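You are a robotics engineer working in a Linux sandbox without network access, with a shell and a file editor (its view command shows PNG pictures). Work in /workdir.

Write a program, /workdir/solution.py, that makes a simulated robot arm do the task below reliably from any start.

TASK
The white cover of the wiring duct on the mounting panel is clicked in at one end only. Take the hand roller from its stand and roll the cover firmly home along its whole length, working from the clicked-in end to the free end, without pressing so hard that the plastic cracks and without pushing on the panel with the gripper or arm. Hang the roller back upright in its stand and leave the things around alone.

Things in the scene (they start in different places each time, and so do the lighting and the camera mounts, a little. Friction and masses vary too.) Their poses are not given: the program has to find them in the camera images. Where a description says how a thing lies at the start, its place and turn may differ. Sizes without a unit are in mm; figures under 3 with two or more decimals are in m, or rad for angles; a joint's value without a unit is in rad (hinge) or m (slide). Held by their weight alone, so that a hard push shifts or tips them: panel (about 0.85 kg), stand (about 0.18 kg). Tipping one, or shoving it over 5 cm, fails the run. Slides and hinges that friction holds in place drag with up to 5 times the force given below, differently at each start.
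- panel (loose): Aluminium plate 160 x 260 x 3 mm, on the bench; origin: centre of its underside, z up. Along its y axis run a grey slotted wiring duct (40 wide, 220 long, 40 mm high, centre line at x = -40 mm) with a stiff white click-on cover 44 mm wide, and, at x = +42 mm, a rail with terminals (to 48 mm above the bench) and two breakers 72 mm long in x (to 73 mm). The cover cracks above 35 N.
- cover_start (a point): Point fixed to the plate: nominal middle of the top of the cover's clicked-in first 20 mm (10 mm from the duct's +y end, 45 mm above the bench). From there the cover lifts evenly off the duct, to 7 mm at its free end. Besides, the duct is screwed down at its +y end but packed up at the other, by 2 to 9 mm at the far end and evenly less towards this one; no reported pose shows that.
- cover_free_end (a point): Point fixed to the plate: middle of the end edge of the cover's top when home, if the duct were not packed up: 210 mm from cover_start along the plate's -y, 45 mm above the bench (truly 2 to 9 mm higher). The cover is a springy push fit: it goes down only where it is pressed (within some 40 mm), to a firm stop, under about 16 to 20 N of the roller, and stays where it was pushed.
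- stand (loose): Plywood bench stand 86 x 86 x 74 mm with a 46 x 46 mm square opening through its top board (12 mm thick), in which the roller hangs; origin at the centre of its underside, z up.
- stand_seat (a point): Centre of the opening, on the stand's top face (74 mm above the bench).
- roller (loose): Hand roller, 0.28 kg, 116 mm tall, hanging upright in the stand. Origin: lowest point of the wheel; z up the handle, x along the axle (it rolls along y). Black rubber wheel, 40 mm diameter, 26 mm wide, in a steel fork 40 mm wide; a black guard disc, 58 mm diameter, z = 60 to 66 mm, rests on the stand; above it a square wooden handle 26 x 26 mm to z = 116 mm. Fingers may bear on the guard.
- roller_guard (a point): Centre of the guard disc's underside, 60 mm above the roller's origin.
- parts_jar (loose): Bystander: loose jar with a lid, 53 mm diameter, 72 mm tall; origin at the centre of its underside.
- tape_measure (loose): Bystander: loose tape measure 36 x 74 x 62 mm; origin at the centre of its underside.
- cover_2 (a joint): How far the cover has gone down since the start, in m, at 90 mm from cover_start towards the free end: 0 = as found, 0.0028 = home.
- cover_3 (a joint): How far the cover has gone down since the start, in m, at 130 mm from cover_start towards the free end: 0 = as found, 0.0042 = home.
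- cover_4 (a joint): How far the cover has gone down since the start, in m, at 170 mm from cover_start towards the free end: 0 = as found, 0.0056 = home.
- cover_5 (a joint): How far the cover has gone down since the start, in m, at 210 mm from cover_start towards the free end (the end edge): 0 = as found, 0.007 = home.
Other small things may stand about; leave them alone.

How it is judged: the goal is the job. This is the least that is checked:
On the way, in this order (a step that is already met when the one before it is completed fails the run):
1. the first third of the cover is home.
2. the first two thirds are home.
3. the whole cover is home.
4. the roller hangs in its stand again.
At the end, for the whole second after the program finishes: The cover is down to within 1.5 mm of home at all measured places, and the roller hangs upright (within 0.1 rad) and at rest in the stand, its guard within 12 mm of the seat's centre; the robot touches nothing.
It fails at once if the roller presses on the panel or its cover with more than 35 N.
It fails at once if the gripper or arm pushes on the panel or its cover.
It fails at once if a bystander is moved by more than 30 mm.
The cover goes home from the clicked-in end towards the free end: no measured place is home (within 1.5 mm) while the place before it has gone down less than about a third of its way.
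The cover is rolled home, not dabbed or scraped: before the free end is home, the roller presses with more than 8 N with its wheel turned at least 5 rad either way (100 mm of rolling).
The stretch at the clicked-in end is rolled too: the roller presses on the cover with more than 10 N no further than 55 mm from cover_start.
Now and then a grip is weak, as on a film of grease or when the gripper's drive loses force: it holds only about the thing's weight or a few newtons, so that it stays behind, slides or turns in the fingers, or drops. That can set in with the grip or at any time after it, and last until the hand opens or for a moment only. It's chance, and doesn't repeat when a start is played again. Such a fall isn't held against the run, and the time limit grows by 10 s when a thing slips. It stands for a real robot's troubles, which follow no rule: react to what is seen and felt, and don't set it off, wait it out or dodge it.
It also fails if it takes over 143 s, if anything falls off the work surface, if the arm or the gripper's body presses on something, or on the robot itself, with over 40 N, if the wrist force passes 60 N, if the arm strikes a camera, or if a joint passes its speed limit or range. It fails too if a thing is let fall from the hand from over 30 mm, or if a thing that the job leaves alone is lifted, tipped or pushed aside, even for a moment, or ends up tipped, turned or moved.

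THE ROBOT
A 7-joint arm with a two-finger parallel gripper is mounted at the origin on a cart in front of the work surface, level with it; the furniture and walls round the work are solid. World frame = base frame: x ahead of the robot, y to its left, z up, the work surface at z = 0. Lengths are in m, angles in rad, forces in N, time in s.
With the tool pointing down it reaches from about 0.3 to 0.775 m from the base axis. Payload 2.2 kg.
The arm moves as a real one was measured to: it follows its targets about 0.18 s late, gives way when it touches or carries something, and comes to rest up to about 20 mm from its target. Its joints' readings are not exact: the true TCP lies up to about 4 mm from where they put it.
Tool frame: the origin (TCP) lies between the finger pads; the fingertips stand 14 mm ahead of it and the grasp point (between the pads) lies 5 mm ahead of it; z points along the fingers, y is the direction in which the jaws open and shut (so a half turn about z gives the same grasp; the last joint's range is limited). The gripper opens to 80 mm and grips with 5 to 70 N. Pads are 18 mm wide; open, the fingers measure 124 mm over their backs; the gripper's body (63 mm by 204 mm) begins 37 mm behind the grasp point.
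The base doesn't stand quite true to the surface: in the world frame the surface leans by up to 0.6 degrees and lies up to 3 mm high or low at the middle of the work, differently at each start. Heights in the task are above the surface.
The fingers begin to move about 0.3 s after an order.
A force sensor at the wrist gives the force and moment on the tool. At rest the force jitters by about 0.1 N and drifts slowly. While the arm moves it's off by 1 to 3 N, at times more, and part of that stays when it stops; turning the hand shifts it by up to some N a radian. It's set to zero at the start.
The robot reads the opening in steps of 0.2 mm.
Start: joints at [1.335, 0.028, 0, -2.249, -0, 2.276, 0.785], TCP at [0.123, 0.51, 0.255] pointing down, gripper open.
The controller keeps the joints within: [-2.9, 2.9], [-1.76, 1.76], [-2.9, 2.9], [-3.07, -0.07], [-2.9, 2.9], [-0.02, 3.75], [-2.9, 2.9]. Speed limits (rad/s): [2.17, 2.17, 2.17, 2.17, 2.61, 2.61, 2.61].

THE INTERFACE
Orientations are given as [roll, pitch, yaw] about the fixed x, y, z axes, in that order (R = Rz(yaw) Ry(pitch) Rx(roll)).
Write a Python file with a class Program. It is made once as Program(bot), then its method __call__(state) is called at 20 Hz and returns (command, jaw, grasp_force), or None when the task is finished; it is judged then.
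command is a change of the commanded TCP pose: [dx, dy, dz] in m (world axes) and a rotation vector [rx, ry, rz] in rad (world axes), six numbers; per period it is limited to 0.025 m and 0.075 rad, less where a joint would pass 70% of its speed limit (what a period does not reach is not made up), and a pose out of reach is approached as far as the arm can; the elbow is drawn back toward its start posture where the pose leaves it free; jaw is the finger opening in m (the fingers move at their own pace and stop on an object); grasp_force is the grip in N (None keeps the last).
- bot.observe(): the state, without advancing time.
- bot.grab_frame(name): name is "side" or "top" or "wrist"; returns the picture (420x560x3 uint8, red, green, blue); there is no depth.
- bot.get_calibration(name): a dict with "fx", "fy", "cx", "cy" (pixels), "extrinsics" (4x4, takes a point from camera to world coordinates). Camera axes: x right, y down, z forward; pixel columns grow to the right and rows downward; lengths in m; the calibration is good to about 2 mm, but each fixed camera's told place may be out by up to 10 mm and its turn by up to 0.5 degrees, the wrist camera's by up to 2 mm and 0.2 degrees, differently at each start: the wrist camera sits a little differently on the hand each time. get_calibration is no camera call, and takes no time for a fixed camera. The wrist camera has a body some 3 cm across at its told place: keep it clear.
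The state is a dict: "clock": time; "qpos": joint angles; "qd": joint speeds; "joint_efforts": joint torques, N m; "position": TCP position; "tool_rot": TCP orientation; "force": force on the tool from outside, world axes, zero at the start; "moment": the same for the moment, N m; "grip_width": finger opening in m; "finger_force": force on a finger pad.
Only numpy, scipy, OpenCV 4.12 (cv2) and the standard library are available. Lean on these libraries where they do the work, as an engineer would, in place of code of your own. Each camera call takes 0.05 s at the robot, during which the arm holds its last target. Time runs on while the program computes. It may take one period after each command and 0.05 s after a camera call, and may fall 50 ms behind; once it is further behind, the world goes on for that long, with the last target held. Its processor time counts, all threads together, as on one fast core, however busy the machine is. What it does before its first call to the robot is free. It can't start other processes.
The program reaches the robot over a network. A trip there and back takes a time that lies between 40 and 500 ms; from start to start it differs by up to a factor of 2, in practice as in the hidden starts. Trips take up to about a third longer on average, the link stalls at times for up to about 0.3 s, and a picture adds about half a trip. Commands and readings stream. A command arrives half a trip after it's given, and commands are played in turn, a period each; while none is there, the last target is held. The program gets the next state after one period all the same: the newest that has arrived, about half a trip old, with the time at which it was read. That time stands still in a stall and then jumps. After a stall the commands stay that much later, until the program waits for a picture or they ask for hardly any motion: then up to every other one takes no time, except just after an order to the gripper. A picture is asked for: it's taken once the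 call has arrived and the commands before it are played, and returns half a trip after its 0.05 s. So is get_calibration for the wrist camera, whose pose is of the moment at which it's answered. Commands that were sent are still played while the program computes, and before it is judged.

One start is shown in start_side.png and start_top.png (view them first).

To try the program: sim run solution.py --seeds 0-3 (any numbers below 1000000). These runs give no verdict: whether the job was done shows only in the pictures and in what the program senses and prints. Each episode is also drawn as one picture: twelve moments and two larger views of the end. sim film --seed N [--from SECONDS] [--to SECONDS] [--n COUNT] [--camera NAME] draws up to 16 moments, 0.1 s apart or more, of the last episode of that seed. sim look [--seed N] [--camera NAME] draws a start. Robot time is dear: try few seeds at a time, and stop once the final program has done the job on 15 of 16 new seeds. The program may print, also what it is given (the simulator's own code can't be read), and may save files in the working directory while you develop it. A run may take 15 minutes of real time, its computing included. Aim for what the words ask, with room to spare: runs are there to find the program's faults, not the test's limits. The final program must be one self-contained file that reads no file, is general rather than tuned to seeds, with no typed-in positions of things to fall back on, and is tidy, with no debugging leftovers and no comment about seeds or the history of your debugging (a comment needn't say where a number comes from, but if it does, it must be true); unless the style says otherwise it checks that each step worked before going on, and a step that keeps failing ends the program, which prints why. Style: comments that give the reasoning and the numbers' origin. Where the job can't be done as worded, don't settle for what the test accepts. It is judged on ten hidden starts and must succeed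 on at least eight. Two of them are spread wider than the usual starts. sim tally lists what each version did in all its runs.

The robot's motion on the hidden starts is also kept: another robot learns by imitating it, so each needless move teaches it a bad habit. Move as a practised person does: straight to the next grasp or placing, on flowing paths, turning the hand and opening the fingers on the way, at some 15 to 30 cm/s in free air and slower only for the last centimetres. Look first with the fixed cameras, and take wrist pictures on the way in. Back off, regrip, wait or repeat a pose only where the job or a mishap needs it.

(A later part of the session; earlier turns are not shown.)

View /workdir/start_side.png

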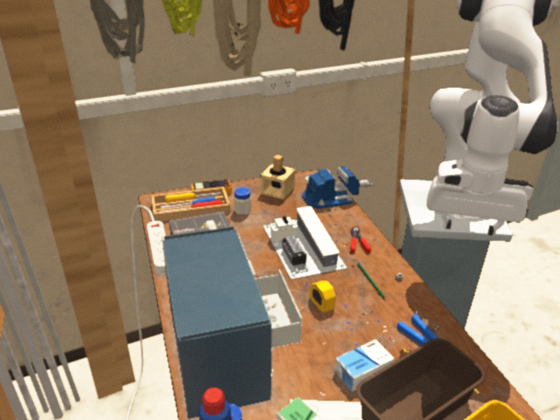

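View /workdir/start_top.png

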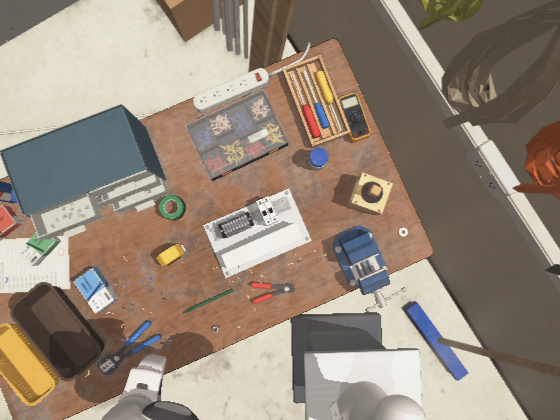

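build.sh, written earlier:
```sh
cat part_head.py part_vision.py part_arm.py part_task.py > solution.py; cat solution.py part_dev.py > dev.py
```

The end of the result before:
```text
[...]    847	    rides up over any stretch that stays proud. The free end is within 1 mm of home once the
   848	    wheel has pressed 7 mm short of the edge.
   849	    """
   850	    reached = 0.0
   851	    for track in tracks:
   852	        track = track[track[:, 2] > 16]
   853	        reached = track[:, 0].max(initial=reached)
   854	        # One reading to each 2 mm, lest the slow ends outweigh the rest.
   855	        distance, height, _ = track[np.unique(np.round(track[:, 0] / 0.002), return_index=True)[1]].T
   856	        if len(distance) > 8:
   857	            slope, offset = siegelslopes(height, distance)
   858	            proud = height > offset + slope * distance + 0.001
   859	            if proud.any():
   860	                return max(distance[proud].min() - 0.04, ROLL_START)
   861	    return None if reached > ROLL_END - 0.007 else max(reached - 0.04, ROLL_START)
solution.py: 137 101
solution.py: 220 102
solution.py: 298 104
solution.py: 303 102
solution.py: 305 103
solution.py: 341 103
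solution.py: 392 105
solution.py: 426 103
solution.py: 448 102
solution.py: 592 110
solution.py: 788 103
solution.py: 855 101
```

```bash
cd /workdir && sh build.sh && cat -n solution.py | sed -n 1,450p
```

```bash
cd /workdir && cat -n solution.py | sed -n 451,900p; cat part_dev.py
```

```text
     1	"""Roll the cover of a wiring duct home with a hand roller, and hang the roller back.
     2	
     3	1. The top camera finds the panel and the stand, to within some 25 mm.
     4	2. A wrist picture on the way in fixes the stand, the roller and its axle. The hand grips the
     5	   handle with its end against the palm.
     6	3. A wrist picture over the panel fixes the cover, and shows how the roller sits in the hand.
     7	4. The wheel is pressed on at the clicked-in end and rolled to the end edge under force control.
     8	   The heights at which it ran tell whether the cover is home.
     9	5. A wrist picture over the stand guides the wheel into the opening; a last one checks it hangs.
    10	
    11	Poses come from fitting the things' known outlines to the edges in the pictures. A weak grip is
    12	felt by the pads' force and renewed where the roller is supported. A roller that has fallen
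    13	anywhere but into its stand is not picked up: the program then says so and ends.
    14	"""
    15	import collections
    16	import itertools
    17	
    18	import cv2
    19	import numpy as np
    20	from scipy.linalg import null_space
    21	from scipy.optimize import least_squares
    22	from scipy.spatial.transform import Rotation
    23	from scipy.stats import siegelslopes
    24	
    25	PERIOD = 0.05
    26	UP = np.array([0.0, 0.0, 1.0])
    27	
    28	# Sizes from the task's description, in m.
    29	PLATE = (0.080, 0.130)          # half sizes
    30	STAND_HALF, STAND_TOP = 0.043, 0.074
    31	GUARD_RADIUS, GUARD_THICKNESS, HANDLE_LENGTH = 0.029, 0.006, 0.050
    32	GUARD_TOP = 0.066               # above the wheel's lowest point
    33	
    34	# The map on which things are first sought covers what the arm reaches ahead of itself.
    35	MAP_STEP = 0.004
    36	MAP_X, MAP_Y = np.arange(0.2, 0.82, MAP_STEP), np.arange(-0.45, 0.65, MAP_STEP)
    37	
    38	# ---------------------------------------------------------------- vision
    39	
    40	class View:
    41	    """A picture and the pose (4x4, camera to world) of the camera that took it."""
    42	
    43	    def __init__(self, image, calibration, pose):
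    44	        self.image = image.astype(np.float32)
    45	        self.focal = np.array([calibration["fx"], calibration["fy"]])
    46	        self.centre = np.array([calibration["cx"], calibration["cy"]])
    47	        self.pose = pose
    48	        # Edges are sought in log brightness, where a step keeps its size in shadow.
    49	        self.log = np.log(cv2.GaussianBlur(self.image, (0, 0), 0.8) + 10)
    50	
    51	    def project(self, points):
    52	        local = (points - self.pose[:3, 3]) @ self.pose[:3, :3]
    53	        return local[..., :2] / local[..., 2:] * self.focal + self.centre
    54	
    55	    def plan(self, z):
    56	        """The picture as a map of the arm's reach at height z (rows: y, columns: x)."""
    57	        x, y = np.meshgrid(MAP_X, MAP_Y)
    58	        return sample(self.image, self.project(np.dstack([x, y, np.full_like(x, z)])))
    59	
    60	    def covered(self, points, solids):
    61	        """Which points lie, in the picture, within the outline of one of the solids."""
    62	        mask = np.zeros(self.image.shape[:2], np.uint8)
    63	        for corners in solids:
    64	            outline = cv2.convexHull(np.round(self.project(corners)).astype(np.int32))
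    65	            cv2.fillConvexPoly(mask, outline, 255)
    66	        return sample(mask, self.project(points)[None])[0] > 0
    67	
    68	
    69	def sample(image, pixels):
    70	    return cv2.remap(image, pixels.astype(np.float32), None, cv2.INTER_LINEAR)
    71	
    72	
    73	def place(pose, points):
    74	    """Points of a thing that stands at pose = (x, y, z, yaw), in the world."""
    75	    return Rotation.from_euler("z", pose[3]).apply(points) + pose[:3]
    76	
    77	
    78	def box(x, y, z):
    79	    return np.array(list(itertools.product(x, y, z)))
    80	
    81	
    82	# An outline is an array [edge element, (point, point 1 mm further on), xyz]. Seen from above,
    83	# the brighter side is on the left when going from the first point to the second.
    84	
    85	def rectangle(half_x, half_y, z, count):
    86	    corners = np.array([[1, -1, 0], [1, 1, 0], [-1, 1, 0], [-1, -1, 0]]) * [half_x, half_y, 0]
    87	    sides = []
    88	    for a, b in zip(corners, np.roll(corners, -1, axis=0)):
    89	        points = a + np.linspace(0.04, 0.96, count)[:, None] * (b - a) + [0, 0, z]
    90	        sides.append(np.stack([points, points + 0.001 * (b - a) / np.linalg.norm(b - a)], 1))
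    91	    return np.concatenate(sides)
    92	
    93	
    94	def dark_disc(x, y, z, radius, count):
    95	    angle = np.linspace(0, 2 * np.pi, count, endpoint=False)
    96	    cos, sin, zero = np.cos(angle), np.sin(angle), np.zeros(count)
    97	    points = np.c_[cos, sin, zero] * radius + [x, y, z]
    98	    return np.stack([points, points + 0.001 * np.c_[sin, -cos, zero]], 1)
    99	
   100	
   101	def placed(pose, outline):
   102	    return place(pose, outline.reshape(-1, 3)).reshape(outline.shape)
   103	
   104	
   105	def pixels_and_normals(view, outline):
   106	    """Where the outline lies in the picture, and the way across it from dark to bright."""
   107	    a, b = view.project(outline[:, 0]), view.project(outline[:, 1])
   108	    normal = (b - a)[:, ::-1] * [1, -1]
   109	    return a, normal / np.linalg.norm(normal, axis=1, keepdims=True)
   110	
   111	
   112	def slide_outline(view, shade, outline, guesses, reach, step):
   113	    """Of the guessed poses, each shifted by up to reach, the one whose outline fits best."""
   114	    smooth = cv2.GaussianBlur(shade, (0, 0), 1.5)
   115	    slope = np.dstack(np.gradient(smooth)[::-1])
   116	    line = np.arange(-reach, reach + step / 2, step)
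   117	    shifts = box(line, line, [0.0])
   118	    found = []
   119	    for pose in guesses:
   120	        edges = placed(pose, outline)
   121	        normal = pixels_and_normals(view, edges)[1]
   122	        across = (sample(slope, view.project(edges[:, 0] + shifts[:, None])) * normal).sum(2)
   123	        score = np.tanh(across / 0.05).mean(1)  # saturates: many edges count, not few strong ones
   124	        found.append((score.max(), pose + np.r_[shifts[score.argmax()], 0]))
   125	    return max(found, key=lambda item: item[0])[1]
   126	
   127	
   128	def fit_outline(view, shade, outline_at, guess, spread, widths=(6, 4, 3)):
   129	    """Parameters that lay outline_at(parameters) on the picture's edges.
   130	
   131	    spread says how far each may be from its guess. Also returns the share of the outline in
   132	    the picture that has an edge within 1.3 pixels, by which callers judge the fit.
   133	    """
   134	    value = np.array(guess, float)
   135	    for width in widths:
   136	        pixels, normal = pixels_and_normals(view, outline_at(value))
   137	        inside = np.all((pixels > width + 1) & (pixels < np.array(shade.shape[::-1]) - width - 2), 1)
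   138	        offsets = np.arange(-width, width + 0.1, 0.25)
   139	        line = pixels[:, None] + offsets[:, None] * normal[:, None]
   140	        rise = sample(shade, line + normal[:, None]) - sample(shade, line - normal[:, None])
   141	        good = inside & (rise.max(1) > 0.08)
   142	        edge = line[np.arange(len(line)), rise.argmax(1)]
   143	
   144	        def misses(v):
   145	            return ((view.project(outline_at(v)[:, 0]) - edge) * normal).sum(1)[good]
   146	
   147	        value = least_squares(lambda v: np.r_[misses(v), (v - guess) / spread], value,
   148	                              loss="cauchy", f_scale=0.7, x_scale=spread).x
   149	    return value, np.sum(np.abs(misses(value)) < 1.3) / max(inside.sum(), len(inside) / 3)
   150	
   151	
   152	def map_mean(layer, region):
   153	    return cv2.filter2D(layer, -1, (region / region.sum()).astype(np.float32))
   154	
   155	
   156	def best_on_map(score_at, half_size, yaws):
   157	    """Pose with the best score; score_at(x, y) maps it, given a window in the thing's frame."""
   158	    line = np.arange(-round(half_size / MAP_STEP), round(half_size / MAP_STEP) + 1) * MAP_STEP
   159	    u, v = np.meshgrid(line, line)
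   160	    found = []
   161	    for yaw in yaws:
   162	        score = score_at(u * np.cos(yaw) + v * np.sin(yaw), v * np.cos(yaw) - u * np.sin(yaw))
   163	        row, column = np.unravel_index(score.argmax(), score.shape)
   164	        found.append((score.max(), np.array([MAP_X[column], MAP_Y[row], 0, yaw])))
   165	    return max(found, key=lambda item: item[0])
   166	
   167	
   168	def spot_panel(top):
   169	    """The panel from above: a white rectangle, with the dark terminals on its +x, +y side."""
   170	    white = np.clip((top.plan(0.01).min(2) - 120) / 50, 0, 1)
   171	
   172	    def score(x, y):
   173	        beyond = np.maximum(abs(x) - PLATE[0], abs(y) - PLATE[1])
   174	        terminals = (abs(x - 0.042) < 0.02) & (abs(y - 0.045) < 0.045)
   175	        plate, rim = (beyond < 0) & ~terminals, (beyond > 0) & (beyond < 0.016)
   176	        kernel = plate / plate.sum() - rim / rim.sum() - 0.3 * terminals / terminals.sum()
   177	        return cv2.filter2D(white, -1, kernel.astype(np.float32))
   178	
   179	    quality, pose = best_on_map(score, 0.18, np.radians(np.arange(-180, 180, 6)))
   180	    return pose if quality > 0.35 else None
   181	
   182	
   183	def spot_stand(top):
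   184	    """The stand from above: a yellowish square that is lighter all round than its middle ring
   185	    (the guard, or the opening) and than the bench. Its yaw is known to a quarter turn only."""
   186	    plan = np.log(top.plan(STAND_TOP) + 10)
   187	    light, yellow = plan[..., 1], np.clip((plan[..., 1] - plan[..., 2]) / 0.2, 0, 1)
   188	
   189	    def score(x, y):
   190	        beyond, radius = np.maximum(abs(x), abs(y)) - STAND_HALF, np.hypot(x, y)
   191	        board = (beyond < -0.002) & (radius > 0.031)
   192	        dimmest = np.min([map_mean(light, board & (x * a > 0) & (y * b > 0))
   193	                          for a in (-1, 1) for b in (-1, 1)], axis=0)
   194	        ring = map_mean(light, (radius > 0.018) & (radius < 0.027))
   195	        bench = map_mean(light, (beyond > 0.002) & (beyond < 0.014))
   196	        return np.minimum(dimmest - ring, dimmest - bench) * map_mean(yellow, board)
   197	
   198	    quality, pose = best_on_map(score, 0.08, np.radians(np.arange(-45, 45, 6)))
   199	    return pose if quality > 0.15 else None
   200	
   201	
   202	def fit_panel(view, guess, solids=()):
   203	    """The panel's pose from the plate's rim, where neither its parts nor the solids hide it."""
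   204	    parts = [box((-0.066, -0.014), (-0.114, 0.114), (0.003, 0.064)),  # duct and cover
   205	             box((0.002, 0.082), (-0.075, -0.020), (0.003, 0.076))]   # breakers
   206	    outline = rectangle(*PLATE, 0.003, 40)
   207	    solids = [place(guess, part) for part in parts] + list(solids)
   208	    outline = outline[~view.covered(place(guess, outline[:, 0]), solids)]
   209	    shade = view.log[..., 2] - 0.5 * view.log[..., 0]  # the plate is bluer than the bench
   210	    guesses = [guess + [0, 0, 0, turn] for turn in np.arange(-0.06, 0.061, 0.02)]
   211	    pose = slide_outline(view, shade, outline, guesses, 0.024, 0.002)
   212	    pose, share = fit_outline(view, shade, lambda v: placed(v, outline), pose,
   213	                              np.array([0.02, 0.02, 0.003, 0.1]))
   214	    return pose if share > 0.45 else None
   215	
   216	
   217	def stand_outline():
   218	    """The top board's rim and its four screws. These are 76 mm apart across the side walls and
   219	    66 mm along them (measured in wrist pictures), which tells x, the roller's axle, from y."""
   220	    screws = [dark_disc(x, y, STAND_TOP, 0.003, 12) for x in (-0.038, 0.038) for y in (-0.033, 0.033)]
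   221	    return np.concatenate([rectangle(STAND_HALF, STAND_HALF, STAND_TOP, 18)] + screws)
   222	
   223	
   224	def fit_stand(view, guess, reach, turns, solids=()):
   225	    """The stand's pose from a wrist picture; turns are the changes of yaw to try."""
   226	    outline = stand_outline()
   227	    outline = outline[~view.covered(place(guess, outline[:, 0]), solids)]
   228	    shade = view.log[..., 1]
   229	    pose = slide_outline(view, shade, outline, [guess + [0, 0, 0, t] for t in turns], reach, 0.0015)
   230	    pose, share = fit_outline(view, shade, lambda v: placed(v, outline), pose,
   231	                              np.array([0.01, 0.01, 0.006, 0.05]))
   232	    return pose if share > 0.45 else None
   233	
   234	
   235	def guard_outline(view, top, turn):
   236	    """The guard's silhouette: its upper rim, but its lower rim on the side facing the camera.
   237	    top is the centre of its upper face and turn the roller's rotation."""
   238	    outline = dark_disc(0, 0, 0, GUARD_RADIUS - 0.0003, 72)
   239	    eye = turn.inv().apply(view.pose[:3, 3] - top)
   240	    outline[outline[:, 0, :2] @ eye[:2] > GUARD_RADIUS ** 2, :, 2] = -GUARD_THICKNESS
   241	    return turn.apply(outline.reshape(-1, 3)).reshape(outline.shape) + top
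   242	
   243	
   244	def fit_hanging_guard(view, stand):
   245	    """Centre of the guard's top if the roller hangs in the stand, or None."""
   246	    height = STAND_TOP + GUARD_THICKNESS
   247	    top = stand[:3] + height * UP
   248	    handle = box((-0.016, 0.016), (-0.016, 0.016), (height, height + HANDLE_LENGTH))
   249	    outline = guard_outline(view, top, Rotation.identity())
   250	    outline = outline[~view.covered(outline[:, 0], [place(stand, handle)])]
   251	    shade = view.log[..., 1]
   252	    shift = slide_outline(view, shade, outline, [np.zeros(4)], 0.009, 0.001)[:2]
   253	    shift, share = fit_outline(view, shade, lambda v: outline + np.r_[v, 0], shift,
   254	                               np.array([0.01, 0.01]))
   255	    return top + np.r_[shift, 0] if share > 0.35 else None  # logged: 0.6 or more; empty 0.1
   256	
   257	
   258	def roller_in_hand(hold):
   259	    """The roller's pose in the tool frame. hold = (x, y, z) of the guard's top, its swing about
   260	    the jaws' axis, and its lean towards one finger."""
   261	    turn = Rotation.from_euler("xy", [np.pi + hold[4], hold[3]])
   262	    return Pose(hold[:3] - turn.apply(GUARD_TOP * UP), turn)
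   263	
   264	
   265	def held_outline(view, hold):
   266	    """What the wrist camera sees of a held roller: the guard, the near rim of the wheel and
   267	    the foot of the light handle on the dark guard. Wheel and handle have rounded edges, so
   268	    their visible rims (measured in pictures) lie a little inside the stated sizes."""
   269	    roller = roller_in_hand(hold)
   270	    wheel = dark_disc(0, 0, 0, 0.0197, 48)[..., [2, 0, 1]] + [0.0123, 0, 0.020]
   271	    foot = np.array([[[0.013, y, 0.003], [0.013, y + 0.001, 0.003]]
   272	                     for y in np.linspace(-0.007, 0.007, 12)]) + GUARD_TOP * UP
   273	    parts = np.concatenate([wheel, foot])
   274	    parts = roller.turn.apply(parts.reshape(-1, 3)).reshape(parts.shape) + roller.position
   275	    return np.concatenate([guard_outline(view, hold[:3], roller.turn), parts])
   276	
   277	
   278	def fit_hold(view, expected, wedged):
   279	    """How the roller sits in the hand (see roller_in_hand), from a view in the tool frame.
   280	    It can lean towards a finger only if it has wedged the jaws apart."""
   281	    fingers = box((-0.011, 0.011), (-0.045, 0.045), (-0.015, 0.015))
   282	    beside_fork = abs(np.sin(np.linspace(0, 2 * np.pi, 48, endpoint=False) + np.pi / 2)) > 0.4
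   283	    shade = view.log[..., 0]
   284	    slope = np.dstack(np.gradient(cv2.GaussianBlur(shade, (0, 0), 2))[::-1])
   285	
   286	    def visible(hold):
   287	        guard, wheel, foot = np.split(held_outline(view, hold)[:, 0], [72, 120])
   288	        return np.r_[~view.covered(guard, [wheel, fingers]) & (guard[:, 0] > hold[0]),
   289	                     ~view.covered(wheel, [guard]) & beside_fork, np.ones(len(foot), bool)]
   290	
   291	    def score(hold):
   292	        pixels, normal = pixels_and_normals(view, held_outline(view, hold)[visible(hold)])
   293	        return np.tanh((sample(slope, pixels[None])[0] * normal).sum(1) / 0.05).mean()
   294	
   295	    def refine(start):
   296	        seen = visible(start)
   297	        spread = np.array([0.004, 0.003, 0.006, 0.06, 0.1 if wedged else 0.003])
   298	        return fit_outline(view, shade, lambda v: held_outline(view, v)[seen], start, spread, (9, 5, 3))
   299	
   300	    hold, share = refine(np.r_[expected[:4], expected[4] * wedged])
   301	    if share < 0.7:  # it has moved: try it slid along the fingers and turned about the pads
   302	        if wedged:
   303	            grid = [0], (0.012, 0.018, 0.024), np.arange(-0.2, 0.21, 0.1), np.arange(-0.6, 0.61, 0.05)
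   304	        else:
   305	            grid = (-0.003, 0, 0.003), np.arange(0.013, 0.054, 0.004), np.arange(-0.3, 0.31, 0.06), [0]
   306	        tried = [np.array([x + out * np.sin(swing), -out * np.sin(lean),
   307	                           0.005 + out * np.cos(swing) * np.cos(lean), swing, lean])
   308	                 for x, out, swing, lean in itertools.product(*grid)]
   309	        fits = [(hold, share)] + [refine(start) for start in sorted(tried, key=score)[-4:]]
   310	        hold, share = max(fits, key=lambda fit: fit[1])
   311	    return hold if share > 0.55 else None
   312	
   313	
   314	# ---------------------------------------------------------------- arm
   315	
   316	# Link table (a, d, alpha) of a Franka arm; it reproduces the reported TCP within 0.3 mm.
   317	LINKS = [(0, 0.333, 0), (0, 0, -np.pi / 2), (0, 0.316, np.pi / 2), (0.0825, 0, np.pi / 2),
   318	         (-0.0825, 0.384, -np.pi / 2), (0, 0, np.pi / 2), (0.088, 0, np.pi / 2)]
   319	FLANGE, TCP = 0.107, 0.2052  # along the last axis
   320	
   321	# The arm hangs on its target by a spring at the flange and one in each joint, and its joints
   322	# have dry friction. The values were checked against, or fitted to, logged joint torques;
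   323	# feedback does the rest. Left alone, friction stops the arm up to 10 mm short, and the push on
   324	# the cover bends it back by some 40 mm.
   325	FLANGE_SPRING = np.diag([400, 400, 400, 15, 15, 15])
   326	JOINT_SPRING = 1.15 * np.diag([40, 30, 50, 25, 35, 25, 10])
   327	JOINT_FRICTION = np.array([1.25, 1.15, 0.72, 1.15, 0.82, 0.58, 0.49])
   328	TRIM_LIMIT = np.array([0.02, 0.02, 0.02, 0.07, 0.07, 0.07])
   329	ELBOW_RETURN = 0.33  # 1/s: logged rate at which the controller draws joint 3 back to zero
   330	
   331	
   332	def jacobians(q, *reaches):
   333	    """Jacobians of the points that lie the given distances along the last joint's axis."""
   334	    frame, axes, origins = np.eye(4), [], []
   335	    for (a, d, alpha), angle in zip(LINKS, q):
   336	        ca, sa, c, s = np.cos(alpha), np.sin(alpha), np.cos(angle), np.sin(angle)
   337	        frame = frame @ [[c, -s, 0, a], [s * ca, c * ca, -sa, -d * sa],
   338	                         [s * sa, c * sa, ca, d * ca], [0, 0, 0, 1]]
   339	        axes.append(frame[:3, 2])
   340	        origins.append(frame[:3, 3])
   341	    return [np.vstack([np.cross(axes, origins[-1] + reach * axes[-1] - origins).T, np.transpose(axes)])
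   342	            for reach in reaches]
   343	
   344	
   345	class Pose(collections.namedtuple("Pose", "position turn")):
   346	    """A TCP pose. The difference of two is six numbers in world axes, like a command."""
   347	
   348	    def __add__(self, step):
   349	        return Pose(self.position + step[:3], Rotation.from_rotvec(step[3:]) * self.turn)
   350	
   351	    def __sub__(self, other):
   352	        return np.r_[self.position - other.position, (self.turn * other.turn.inv()).as_rotvec()]
   353	
   354	    def raised(self, height):
   355	        return Pose(self.position + height * UP, self.turn)
   356	
   357	    def matrix(self):
   358	        return np.vstack([np.c_[self.turn.as_matrix(), self.position], [0, 0, 0, 1]])
   359	
   360	
   361	def pointing_down(position, yaw):
   362	    return Pose(np.array(position, float), Rotation.from_euler("xyz", [np.pi, 0, yaw]))
   363	
   364	
   365	def measured(state):
   366	    return Pose(np.array(state["position"]), Rotation.from_euler("xyz", state["tool_rot"]))
   367	
   368	
   369	def ease(u):
   370	    """Minimum-jerk progress, 0 to 1."""
   371	    u = np.clip(u, 0, 1)
   372	    return u ** 3 * (10 - 15 * u + 6 * u * u)
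   373	
   374	
   375	class Arm:
   376	    """Turns the wanted TCP pose and push into commands for the soft, sticky, late arm."""
   377	
   378	    def __init__(self, state):
   379	        self.aimed = self.commanded = measured(state)
   380	        self.trail = collections.deque([self.aimed] * 24, maxlen=24)
   381	        self.lags = collections.deque([15], maxlen=15)  # periods from a wish to its reading
   382	        self.trim = np.zeros(6)      # integral feedback
   383	        self.sliding = np.zeros(7)   # -1 to 1: the way in which each joint last moved
   384	        self.force = np.zeros(3)     # N that the hand is to exert, acting at the wheel
   385	        self.free = True             # False while touching: giving way is then no error
   386	
   387	    def command(self, state, wanted):
   388	        self.trail.append(wanted)
   389	        if self.free:
   390	            self.correct(measured(state))
   391	        # The joints as they will be when this command is played, not as last read.
   392	        q = state["qpos"] + np.linalg.pinv(jacobians(state["qpos"], TCP)[0]) @ (wanted - measured(state))
   393	        tcp, flange, wheel = jacobians(q, TCP, FLANGE, TCP + 0.085)
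   394	
   395	        # Friction is offset in the direction in which each joint is about to move, but not
   396	        # in full: too much would make the arm hunt.
   397	        aimed = wanted + self.trim
   398	        elbow = null_space(tcp)[:, 0]
   399	        motion = np.linalg.pinv(tcp) @ (aimed - self.aimed)
   400	        motion -= elbow * elbow[2] / max(elbow[2] ** 2, 0.1) * (
   401	            motion[2] + ELBOW_RETURN * PERIOD * state["qpos"][2])
   402	        change = motion / 0.0015
   403	        if not self.free:
   404	            # Joints 2, 4 and 6 set the push. When they hardly turn, the surface decides which
   405	            # way they slide, and a wrong guess would double the error in the force.
   406	            share = motion[1::2] / max(np.linalg.norm(motion), 3e-4)
   407	            change[1::2] = 0.3 * (np.clip(share / 0.04, -1, 1) - self.sliding[1::2])
   408	        self.sliding = np.clip(self.sliding + np.clip(change, -0.4, 0.4), -1, 1)
   409	        self.aimed = aimed
   410	
   411	        torque = 0.93 * JOINT_FRICTION * self.sliding + self.force @ wheel[:3]
   412	        stiffness = flange.T @ FLANGE_SPRING @ flange + JOINT_SPRING
   413	        step = (aimed + tcp @ np.linalg.solve(stiffness, torque)) - self.commanded
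   414	        # Stay within the limits per period, so that the sum of the steps is the target.
   415	        step /= max(1, np.linalg.norm(step[:3]) / 0.024, np.linalg.norm(step[3:]) / 0.07)
   416	        self.commanded += step
   417	        return step
   418	
   419	    def correct(self, actual):
   420	        """A reading shows what was wanted some 0.4 to 1.2 s ago, so only its distance from that
   421	        whole stretch of the path is an error. At speed, where the arm cuts corners, that error
   422	        means little, but the nearest point of the stretch then tells the delay."""
   423	        errors = np.array([pose - actual for pose in list(self.trail)[:-8]])
   424	        weights = [1, 1, 1, 0.2, 0.2, 0.2]  # a turn counts by what it does 0.2 m away
   425	        nearest = np.linalg.norm(errors * weights, axis=1).argmin()
   426	        if nearest > 0 and np.linalg.norm((errors[nearest] - errors[nearest - 1])[:3]) > 0.08 * PERIOD:
   427	            self.lags.append(len(self.trail) - 1 - nearest)
   428	        travel = np.linalg.norm((errors[0] - errors[-1]) * weights)
   429	        gain = 0.85 / (1 + (travel / 0.1) ** 4)  # 1/s: about what the delay allows
   430	        self.trim += gain * PERIOD * np.clip(errors[nearest], -TRIM_LIMIT / 3, TRIM_LIMIT / 3)
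   431	        self.trim = np.clip(self.trim, -TRIM_LIMIT, TRIM_LIMIT)
   432	
   433	
   434	class Path:
   435	    """The wanted TCP pose: a sum of minimum-jerk strokes, which round the corner where one
   436	    starts before the last has ended."""
   437	
   438	    def __init__(self, pose):
   439	        self.goal = self.pose = pose
   440	        self.speed = np.zeros(6)  # per period
   441	        self.strokes = []         # (step, periods done, periods in all)
   442	
   443	    def head_for(self, goal, seconds):
   444	        self.strokes.append((goal - self.goal, 0, round(seconds / PERIOD)))
   445	        self.goal = goal
   446	
   447	    def advance(self):
   448	        self.strokes = [(step, done + 1, total) for step, done, total in self.strokes if done < total]
   449	        pose = self.goal
   450	        for step, done, total in reversed(self.strokes):
```

```text
   451	            pose += step * (ease(done / total) - 1)
   452	        self.speed, self.pose = pose - self.pose, pose
   453	        return pose
   454	
   455	
   456	# ---------------------------------------------------------------- the job
   457	
   458	WEIGHT = 0.28 * 9.81
   459	GRIP_FORCE = 60
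   460	JAW_OPEN = 0.056       # 15 mm to spare on each side of the handle
   461	# The guard's top, ahead of the TCP, with the handle's end against the palm (32 mm behind the
   462	# TCP). Gripped so, the push does not rest on friction, and the palm also holds it upright.
   463	GRIP_DEPTH = HANDLE_LENGTH - 0.032
   464	# Heights of the wheel: when carried (the vise on the way measures 0.10), and over the stand.
   465	CARRY_HEIGHT, HOVER_HEIGHT = 0.125, 0.105
   466	HANGING_HEIGHT = STAND_TOP + GUARD_THICKNESS - GUARD_TOP
   467	
   468	# The cover's top in the panel's frame: cover_start, and the free end with mean packing.
   469	COVER_START = np.array([-0.040, 0.100, 0.045])
   470	COVER_END = np.array([-0.040, -0.110, 0.0505])
   471	COVER_LENGTH = 0.210
   472	# Distances from cover_start. By the arm's readings the wheel stands on the end edge some 5 mm
   473	# short of the nominal 210 mm (logged, where it begins to sink).
   474	ROLL_START, ROLL_END = 0.005, 0.2045
   475	PRESS = 26.5           # N: between the 20 N that seat the cover and the 35 N that crack it
   476	DRAG = 4.0             # N: logged rolling drag is 2.5 to 6.5 N
   477	GIVE = 0.000055        # m/N: logged yielding of the wheel and the cover
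   478	MAX_MISHAPS = 6
   479	
   480	
   481	class Mishap(Exception):
   482	    """A step did not work; the job goes on from whatever state things are in."""
   483	
   484	
   485	class Stuck(Exception):
   486	    """There is no way on."""
   487	
   488	
   489	class Program:
   490	    """The steps are generators that yield once per control period."""
   491	
   492	    def __init__(self, bot):
   493	        self.bot = bot
   494	        self.state = bot.observe()
   495	        self.arm = Arm(self.state)
   496	        self.path = Path(measured(self.state))
   497	        self.jaw = 0.08
   498	        self.hold = None       # how the roller sits in the hand, while it does
   499	        self.roll_from = ROLL_START  # None once the cover is home
   500	        self.lens = self.mount = None  # the wrist camera: calibration, pose in the tool frame
   501	        self.panel = self.stand = None  # poses: x, y, z, yaw
   502	        self.stand_seen = False  # by the wrist camera
   503	        self.steps = self.job()
   504	
   505	    def __call__(self, state):
   506	        self.state = state
   507	        try:
   508	            if self.hold is not None and state["grip_width"] < 0.018:
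   509	                self.hold = None
   510	                self.steps.throw(Mishap("the roller slipped out of the fingers"))
   511	            else:
   512	                next(self.steps)
   513	        except StopIteration:
   514	            return None
   515	        except Stuck as reason:
   516	            print("Giving up:", reason)
   517	            return None
   518	        return self.arm.command(self.state, self.path.advance()), self.jaw, GRIP_FORCE
   519	
   520	    def job(self):
   521	        self.survey()
   522	        mishap = None
   523	        for _ in range(MAX_MISHAPS + 1):
   524	            try:
   525	                if mishap:
   526	                    yield from self.back_off()
   527	                if self.hold is None:
   528	                    guard = yield from self.find_roller()
   529	                    if self.roll_from is not None:
   530	                        yield from self.take_roller(guard)
   531	                if self.roll_from is not None:
   532	                    yield from self.roll_cover()
   533	                if self.hold is not None:
   534	                    yield from self.hang_roller()
   535	                    yield from self.find_roller()
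   536	                print("Done: the cover is home and the roller hangs in its stand.")
   537	                return
   538	            except Mishap as error:
   539	                mishap = error
   540	                print(f"At {self.state['clock']:.1f} s: {mishap}.")
   541	        yield from self.back_off()
   542	        raise Stuck(f"too many mishaps, the last: {mishap}")
   543	
   544	    # -- moving and sensing
   545	
   546	    def wait(self, seconds, until=None):
   547	        """Let the path run on; returns whether the condition ended the wait."""
   548	        for _ in range(round(seconds / PERIOD)):
   549	            yield
   550	            if until and until():
   551	                return True
   552	        return False
   553	
   554	    def move(self, goal, seconds=None, overlap=0.0, until=None):
   555	        """One stroke, of which the last overlap seconds run on under the next. Unless timed,
   556	        it peaks at about 0.3 m/s and 1 rad/s."""
   557	        if seconds is None:
   558	            step = goal - self.path.goal
   559	            seconds = 0.6 + max(np.linalg.norm(step[:3]) / 0.21, np.linalg.norm(step[3:]) / 0.7)
   560	        self.path.head_for(goal, seconds)
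   561	        return (yield from self.wait(seconds - overlap, until))
   562	
   563	    def finish_strokes(self):
   564	        while self.path.strokes:
   565	            yield
   566	
   567	    def halt(self):
   568	        """Drop the strokes under way and brake within a quarter of a second."""
   569	        speed, self.path.strokes, self.path.goal = self.path.speed, [], self.path.pose
   570	        for share in (0.8, 0.6, 0.4, 0.2, 0.0):
   571	            self.path.goal += share * speed
   572	            yield
   573	
   574	    def back_off(self):
   575	        """Stop, take any push off and rise clear of everything on the bench."""
   576	        self.arm.force = WEIGHT * UP * (self.hold is not None)
   577	        yield from self.halt()
   578	        below = 0.06 if self.hold is None else GUARD_TOP + self.hold[2]  # clears a handle, too
   579	        rise = self.stand[2] + CARRY_HEIGHT + below - self.path.goal.position[2]
   580	        if rise > 0.01:
   581	            yield from self.move(self.path.goal.raised(rise), overlap=0.2)
   582	        self.arm.free = True
   583	
   584	    def weak(self):
   585	        return self.state["finger_force"] < 0.92 * GRIP_FORCE  # a sound grip reads over 58 N
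   586	
   587	    def wedged(self):
   588	        return self.state["grip_width"] > 0.0265  # a square grip reads 25.6 to 25.9 mm
   589	
   590	    def grip(self):
   591	        self.jaw = 0.0
   592	        yield from self.wait(2.5, lambda: self.state["finger_force"] > 2 and self.state["grip_width"] < 0.032)
   593	        yield from self.wait(0.5, lambda: not self.weak())
   594	
   595	    def regrip(self):
   596	        """Renew a weak grip while the roller is supported. The fingers open only so far that
   597	        they still fence it in."""
   598	        print(f"At {self.state['clock']:.1f} s: weak grip, gripping again.")
   599	        self.jaw = 0.040
   600	        yield from self.wait(2.0, lambda: self.state["grip_width"] > 0.036)
   601	        yield from self.grip()
   602	
   603	    def look(self):
   604	        """A wrist picture, once the arm has caught up with its target."""
   605	        yield from self.finish_strokes()
   606	        yield from self.wait(0.2)
   607	        image = self.bot.grab_frame("wrist")
   608	        self.state = self.bot.observe()
   609	        self.arm.trail.extend([self.path.pose] * self.arm.trail.maxlen)
   610	        return View(image, self.lens, measured(self.state).matrix() @ self.mount)
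   611	
   612	    def look_with_roller(self):
   613	        """A wrist picture that also updates the hold. Returns it and what blocks its view."""
   614	        view = yield from self.look()
   615	        yield  # lets __call__ notice a hand that has come empty meanwhile
   616	        hold = fit_hold(View(view.image, self.lens, self.mount), self.hold, self.wedged())
   617	        if hold is None:
   618	            raise Mishap("the roller cannot be made out in the hand")
   619	        self.hold = hold
   620	        hand, roller = measured(self.state), roller_in_hand(hold)
   621	        solids = [roller.turn.apply(box((-r, r), (-r, r), z)) + roller.position
   622	                  for r, z in ((0.023, (0.0, 0.06)), (0.031, (0.058, 0.116)))]
   623	        solids.append(box((-0.012, 0.012), (-0.06, 0.06), (-0.02, 0.016)))  # fingers
   624	        return view, [hand.turn.apply(solid) + hand.position for solid in solids]
   625	
   626	    def wheel_at(self, position, yaw):
   627	        """The TCP pose that stands the held roller upright with its lowest point there."""
   628	        roller = roller_in_hand(self.hold)
   629	        turn = Rotation.from_euler("z", yaw) * roller.turn.inv()
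   630	        return Pose(position - turn.apply(roller.position), turn)
   631	
   632	    def wheel(self):
   633	        hand = measured(self.state)
   634	        return hand.position + hand.turn.apply(roller_in_hand(self.hold).position)
   635	
   636	    # -- the steps
   637	
   638	    def survey(self):
   639	        """Before moving: the wrist camera's seat on the hand, the panel and the stand."""
   640	        self.lens = self.bot.get_calibration("wrist")
   641	        self.state = self.bot.observe()
   642	        self.mount = np.linalg.inv(measured(self.state).matrix()) @ self.lens["extrinsics"]
   643	        lens = self.bot.get_calibration("top")
   644	        for _ in range(3):
   645	            top = View(self.bot.grab_frame("top"), lens, lens["extrinsics"])
   646	            panel, self.stand = spot_panel(top), spot_stand(top)
   647	            self.panel = None if panel is None else fit_panel(top, panel)
   648	            if self.panel is not None and self.stand is not None:
   649	                return
   650	        raise Stuck("the top camera does not show the panel and the stand")
   651	
   652	    def find_roller(self):
   653	        """Look at the stand from just above the handle; returns the hanging guard's centre."""
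   654	        self.jaw = JAW_OPEN
   655	        rough = self.stand
   656	        look = pointing_down(place(rough, [-0.005, 0, 0.18]), rough[3])
   657	        if np.linalg.norm((look - self.path.goal)[:2]) > 0.05:
   658	            yield from self.move(look.raised(0.04), overlap=1.1)
   659	        yield from self.move(look, 1.2)
   660	        view = yield from self.look()
   661	        turns = np.arange(-0.09, 0.091, 0.045)
   662	        if not self.stand_seen:  # the top camera may be 25 mm and a quarter turn out
   663	            turns = np.r_[turns, turns - np.copysign(np.pi / 2, rough[3])]
   664	        stand = fit_stand(view, rough, 0.035, turns)
   665	        if stand is None:
   666	            raise Mishap("the wrist camera does not show the stand")
   667	        if not self.stand_seen:  # most of the top camera's error is the same for the panel
   668	            self.panel[:3] = np.r_[self.panel[:2] + stand[:2] - rough[:2], stand[2]]
   669	        self.stand, self.stand_seen = stand, True
   670	        guard = fit_hanging_guard(view, stand)
   671	        if guard is None:
   672	            raise Stuck("the roller is neither in the hand nor in the stand; it must have fallen")
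   673	        return guard
   674	
   675	    def take_roller(self, guard):
   676	        """Grip the handle with the jaws along the rolling direction, so that the drag bears
   677	        on the pads' faces, and lift the wheel straight out of the opening."""
   678	        # Aimed 1.5 mm deep, so that the palm does come down on the handle; the arm gives way.
   679	        grasp = pointing_down(guard + (GRIP_DEPTH - 0.0015) * UP, self.stand[3])
   680	        yield from self.move(grasp.raised(0.045), overlap=0.55)
   681	        yield from self.move(grasp, 1.5, overlap=0.1)
   682	        self.arm.free = False
   683	        yield from self.grip()
   684	        if self.wedged() or self.state["grip_width"] < 0.023:
   685	            self.jaw = JAW_OPEN
   686	            yield from self.wait(0.6)
   687	            raise Mishap("the fingers did not close squarely on the handle")
   688	        self.hold = np.array([0, 0, GRIP_DEPTH, 0, 0])
   689	        lifted = grasp.raised(CARRY_HEIGHT - HANGING_HEIGHT)
   690	        for _ in range(3):
   691	            self.arm.force, self.arm.free = WEIGHT * UP, True
   692	            if not (yield from self.move(lifted, 1.7, overlap=0.55, until=self.weak)):
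   693	                return
   694	            if self.path.pose.position[2] > grasp.position[2] + 0.015:
   695	                # Too far up to open the fingers. Unless the grip comes back, hang up and retake.
   696	                yield from self.finish_strokes()
   697	                if not self.weak():
   698	                    return
   699	                break
   700	            self.arm.force, self.arm.free = np.zeros(3), False
   701	            yield from self.halt()
   702	            yield from self.move(grasp, 0.5)
   703	            yield from self.regrip()
   704	        yield from self.hang_roller()
   705	        raise Mishap("the grip was weak on lifting")
   706	
   707	    def roll_cover(self):
   708	        # The way to the clicked-in end leads over the free end, where the pose matters most.
   709	        look = self.wheel_at(place(self.panel, [-0.015, -0.035, CARRY_HEIGHT]), self.panel[3])
   710	        yield from self.move(look)
   711	        view, solids = yield from self.look_with_roller()
   712	        # Pressing on a roller that has slid far, a weak grip would let the palm hammer on it.
   713	        if self.hold[2] > GRIP_DEPTH + 0.012 or abs(self.hold[3]) > 0.12 or self.wedged():
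   714	            yield from self.hang_roller()
   715	            raise Mishap("the roller had shifted in the fingers")
   716	        seen = fit_panel(view, self.panel, solids)
   717	        if seen is None:
   718	            raise Mishap("the wrist camera does not show the panel")
   719	        # The hand's true yaw is some 0.03 rad off its reading. The wheel is lined up by the
   720	        # wrist camera, which shares that error; the way to roll is the top camera's.
   721	        hand = measured(self.state).position
   722	        panel = np.r_[place(np.r_[hand, self.panel[3] - seen[3]], seen[:3] - hand), self.panel[3]]
   723	        start = place(panel, COVER_START)
   724	        along = (place(panel, COVER_END) - start) / COVER_LENGTH
   725	
   726	        def at(distance):
   727	            return self.wheel_at(start + distance * along, seen[3])
   728	
   729	        yield from self.move(at(self.roll_from).raised(0.035), 1.3, overlap=0.8)
   730	        yield from self.move(at(self.roll_from), 1.4, overlap=0.2)
   731	        self.roll_from = unseated_from((yield from self.roll(at, start, along)))
   732	        if self.roll_from is not None:
   733	            raise Mishap(f"the cover is not home beyond {self.roll_from * 1000:.0f} mm")
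   734	
   735	    def roll(self, at, start, along):
   736	        """Press, roll to the end edge and lift off. Returns the tracks, one for each grip: rows
   737	        of the wheel's distance, its height over the expected line and the force on it."""
   738	        zero = self.state["force"][2]  # the sensor's offset and the roller's weight
   739	        tracks = [[]]
   740	
   741	        def feel():
   742	            offset = self.wheel() - start
   743	            distance = offset[:2] @ along[:2]
   744	            force = self.state["force"][2] - zero
   745	            height = offset[2] - distance * along[2] + GIVE * force
   746	            if force > 5:
   747	                tracks[-1].append((distance, height, force))
   748	            return distance, height, force
   749	
   750	        def bear(push, seconds):
   751	            before = WEIGHT - self.arm.force[2]
   752	            for u in np.linspace(0, 1, round(seconds / PERIOD) + 1)[1:]:
   753	                self.arm.force = (WEIGHT - before - (push - before) * ease(u)) * UP
   754	                yield
   755	                feel()
   756	
   757	        self.arm.free = False
   758	        push = PRESS - 1  # errs low; the feedback makes it up
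   759	        yield from bear(push, 1.0)
   760	        lag = int(np.median(self.arm.lags))
   761	        asked, speed = [self.roll_from] * lag, 0.0
   762	        while True:
   763	            distance, height, force = feel()
   764	            # Readings are late, so the wheel is further on by what was asked for since.
   765	            ahead = distance + asked[-1] - asked[-lag]
   766	            if self.weak() and len(tracks) < 4:
   767	                # Lifting off would leave the roller behind, so grip again here. Eased back off
   768	                # the drag, it stands between palm and cover while the fingers open.
   769	                self.path.head_for(at(min(max(ahead - 0.012, distance), ROLL_END - 0.015)), 0.4)
   770	                yield from bear(16, 0.5)
   771	                yield from self.wait(0.4)
   772	                if self.weak():
   773	                    yield from self.regrip()
   774	                    self.hold[2] = GRIP_DEPTH
   775	                tracks.append([])
   776	                asked, speed = [feel()[0]] * lag, 0.0
   777	                self.path.head_for(at(asked[-1]), 0.5)
   778	                yield from bear(push, 0.5)
   779	                if self.wedged():
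   780	                    raise Mishap("the roller has tipped between the fingers")
   781	                continue
   782	            if ahead > ROLL_END - 0.010:
   783	                break
   784	            if len(asked) > 2 * lag:  # the readings have caught up with the push
   785	                if height < -0.012 or asked[-lag] - distance > 0.035:
   786	                    raise Mishap("the wheel is not running on the cover")
   787	                push = min(push + 0.8 * PERIOD * (PRESS - force), PRESS + 5)
   788	            speed = min(speed + 0.07 * PERIOD, np.clip(1.8 * (ROLL_END - 0.012 - ahead), 0.008, 0.055))
   789	            asked.append(asked[-1] + speed * PERIOD)
   790	            self.path.goal = at(asked[-1])
   791	            self.arm.force = (WEIGHT - push) * UP + DRAG * ease((len(asked) - lag) / 10) * along
   792	            yield
   793	        # Over the last millimetres the drag falls away, and the arm, a spring wound up against
   794	        # it, would carry the wheel off the edge long before a reading could stop it. So the
   795	        # end is approached slowly, which makes the delay matter little, and is then taken
   796	        # blind: a short stroke, after which push and spring are let off at once.
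   797	        for step in np.linspace(0, 0.012, 6)[1:]:
   798	            self.path.goal = at(asked[-1] + step)
   799	            yield
   800	            feel()
   801	        self.path.goal = at(ROLL_END - 0.006)
   802	        yield from bear(0, 0.1)
   803	        self.path.head_for(self.path.goal.raised(CARRY_HEIGHT - COVER_END[2]), 1.1)
   804	        for _ in range(max(lag, 14)):  # the stroke's readings are still coming in
   805	            yield
   806	            feel()
   807	        self.arm.free = True
   808	        return [np.array(track).reshape(-1, 3) for track in tracks]
   809	
   810	    def hang_roller(self):
   811	        """Lower the wheel through the opening (3 mm to spare all round) and let go."""
   812	        hover = self.wheel_at(place(self.stand, [0, 0, HOVER_HEIGHT]), self.stand[3])
   813	        if np.linalg.norm((hover - self.path.goal)[:2]) > 0.05:
   814	            yield from self.move(hover.raised(CARRY_HEIGHT - HOVER_HEIGHT), overlap=0.6)
   815	            yield from self.move(hover, 0.7)
   816	        view, solids = yield from self.look_with_roller()
   817	        stand = fit_stand(view, self.stand, 0.015, np.arange(-0.08, 0.081, 0.04), solids)
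   818	        if stand is None:
   819	            raise Mishap("the wrist camera does not show the stand")
   820	        self.stand = stand
   821	        seat = self.wheel_at(place(stand, [0, 0, HANGING_HEIGHT]), stand[3])
   822	        zero = self.state["force"][2]
   823	
   824	        def above_seat():
   825	            return self.state["position"][2] - seat.position[2]
   826	
   827	        def blocked():
   828	            return self.state["force"][2] - zero > 7 and above_seat() > 0.008
   829	
   830	        if self.path.goal.position[2] > seat.position[2] + 0.075:
   831	            yield from self.move(seat.raised(0.075), overlap=0.3)
   832	        if not (yield from self.move(seat, 1.9, until=blocked)):
   833	            self.arm.force = np.zeros(3)
   834	            self.arm.free = False
   835	            yield from self.wait(1.5, lambda: blocked() or above_seat() < 0.003)
   836	        if above_seat() > 0.008:
   837	            raise Mishap("the roller caught on the stand")
   838	        self.jaw, self.hold = JAW_OPEN, None
   839	        yield from self.wait(0.45)  # the fingers start 0.3 s late
   840	        self.arm.free = True
   841	
   842	
   843	def unseated_from(tracks):
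   844	    """Where to roll again from, or None if the tracks show the whole cover to be home.
   845	
   846	    On a cover at its stop the wheel runs along a straight line (logged: within 0.4 mm); it
   847	    rides up over any stretch that stays proud. The free end is within 1 mm of home once the
   848	    wheel has pressed 7 mm short of the edge.
   849	    """
   850	    reached = 0.0
   851	    for track in tracks:
   852	        track = track[track[:, 2] > 16]
   853	        reached = track[:, 0].max(initial=reached)
   854	        # One reading to each 2 mm, lest the slow ends outweigh the rest.
   855	        distance, height, _ = track[np.unique(np.round(track[:, 0] / 0.002), return_index=True)[1]].T
   856	        if len(distance) > 8:
   857	            slope, offset = siegelslopes(height, distance)
   858	            proud = height > offset + slope * distance + 0.001
   859	            if proud.any():
   860	                return max(distance[proud].min() - 0.04, ROLL_START)
   861	    return None if reached > ROLL_END - 0.007 else max(reached - 0.04, ROLL_START)

import pickle, os, traceback
np.set_printoptions(precision=4,suppress=True,linewidth=200)
_Base=Program
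_shares=[]
_fo=fit_outline
def fit_outline(*a,**k):
    r=_fo(*a,**k); _shares.append(round(float(r[1]),2)); return r
def _wrap(n):
    f=globals()[n]
    def g(*a,**k):
        r=f(*a,**k); _notes.append(f'{n[4:]} {r} {_shares[-1]}'); return r
    globals()[n]=g
_notes=[]
for n in ('fit_panel','fit_stand','fit_hold','fit_hanging_guard'): _wrap(n)
_un=unseated_from; _tracks=[]
def unseated_from(t): _tracks.append(t); return _un(t)
class _Bot:
    def __init__(s,b): s.b=b; s.pics=[]; s.cal={}
    def observe(s): return s.b.observe()
    def get_calibration(s,n): c=s.b.get_calibration(n); s.cal[n]=(c,s.b.observe()); return c
    def grab_frame(s,n): im=s.b.grab_frame(n); s.pics.append((n,im,s.b.observe())); return im
class Program(_Base):
    def __init__(s,bot):
        s.log=[]; s.B=_Bot(bot); super().__init__(s.B)
    def dump(s):
        k=int(s.B.pics[0][1].astype(int).sum()); s.k=k
        pickle.dump(dict(log=s.log,pics=s.B.pics,cal=s.B.cal,record=_tracks,notes=_notes,trip=0),open(f'/workdir/data/r_{k}.pkl','wb'))
    def hook(s,r,tag): return r
    def __call__(s,st):
        try: r=super().__call__(st)
        except Exception: print(traceback.format_exc()[-900:]); r=None
        g=s.steps; names=[]
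        while g is not None and hasattr(g,'gi_code'): names.append(g.gi_code.co_name); g=g.gi_yieldfrom
        a=s.arm; tag='/'.join(n for n in names[1:] if n!='wait')
        s.log.append(dict(s.state,want=s.path.pose.position,wr=s.path.pose.turn.as_quat(),cmd=a.commanded.position,trim=a.trim.copy(),push=a.force.copy(),jaw=s.jaw,tag=tag,held=s.hold is not None))
        if r is None or len(s.log)%200==0: s.dump()
        if r is None:
            weak=[l['clock'] for l in s.log if l['held'] and l['finger_force']<40]
            for T in _tracks:
                a=np.vstack(T); m=a[(a[:,0]>.015)&(a[:,0]<.195)]; print('reach %.1f'%(a[a[:,2]>16,0].max()*1e3),'last %.1f dz %.1f'%(a[-1,0]*1e3,(a[-1,1]-a[-8,1])*1e3),'F',np.percentile(m[:,2],[0,50,100]).round(1),end=' ')
            print('log',s.k,'lag',np.median(s.arm.lags),'weak',(weak[0],weak[-1],len(weak)) if weak else None,'shares',_shares)
        return r if r is None else s.hook(r,tag)
```

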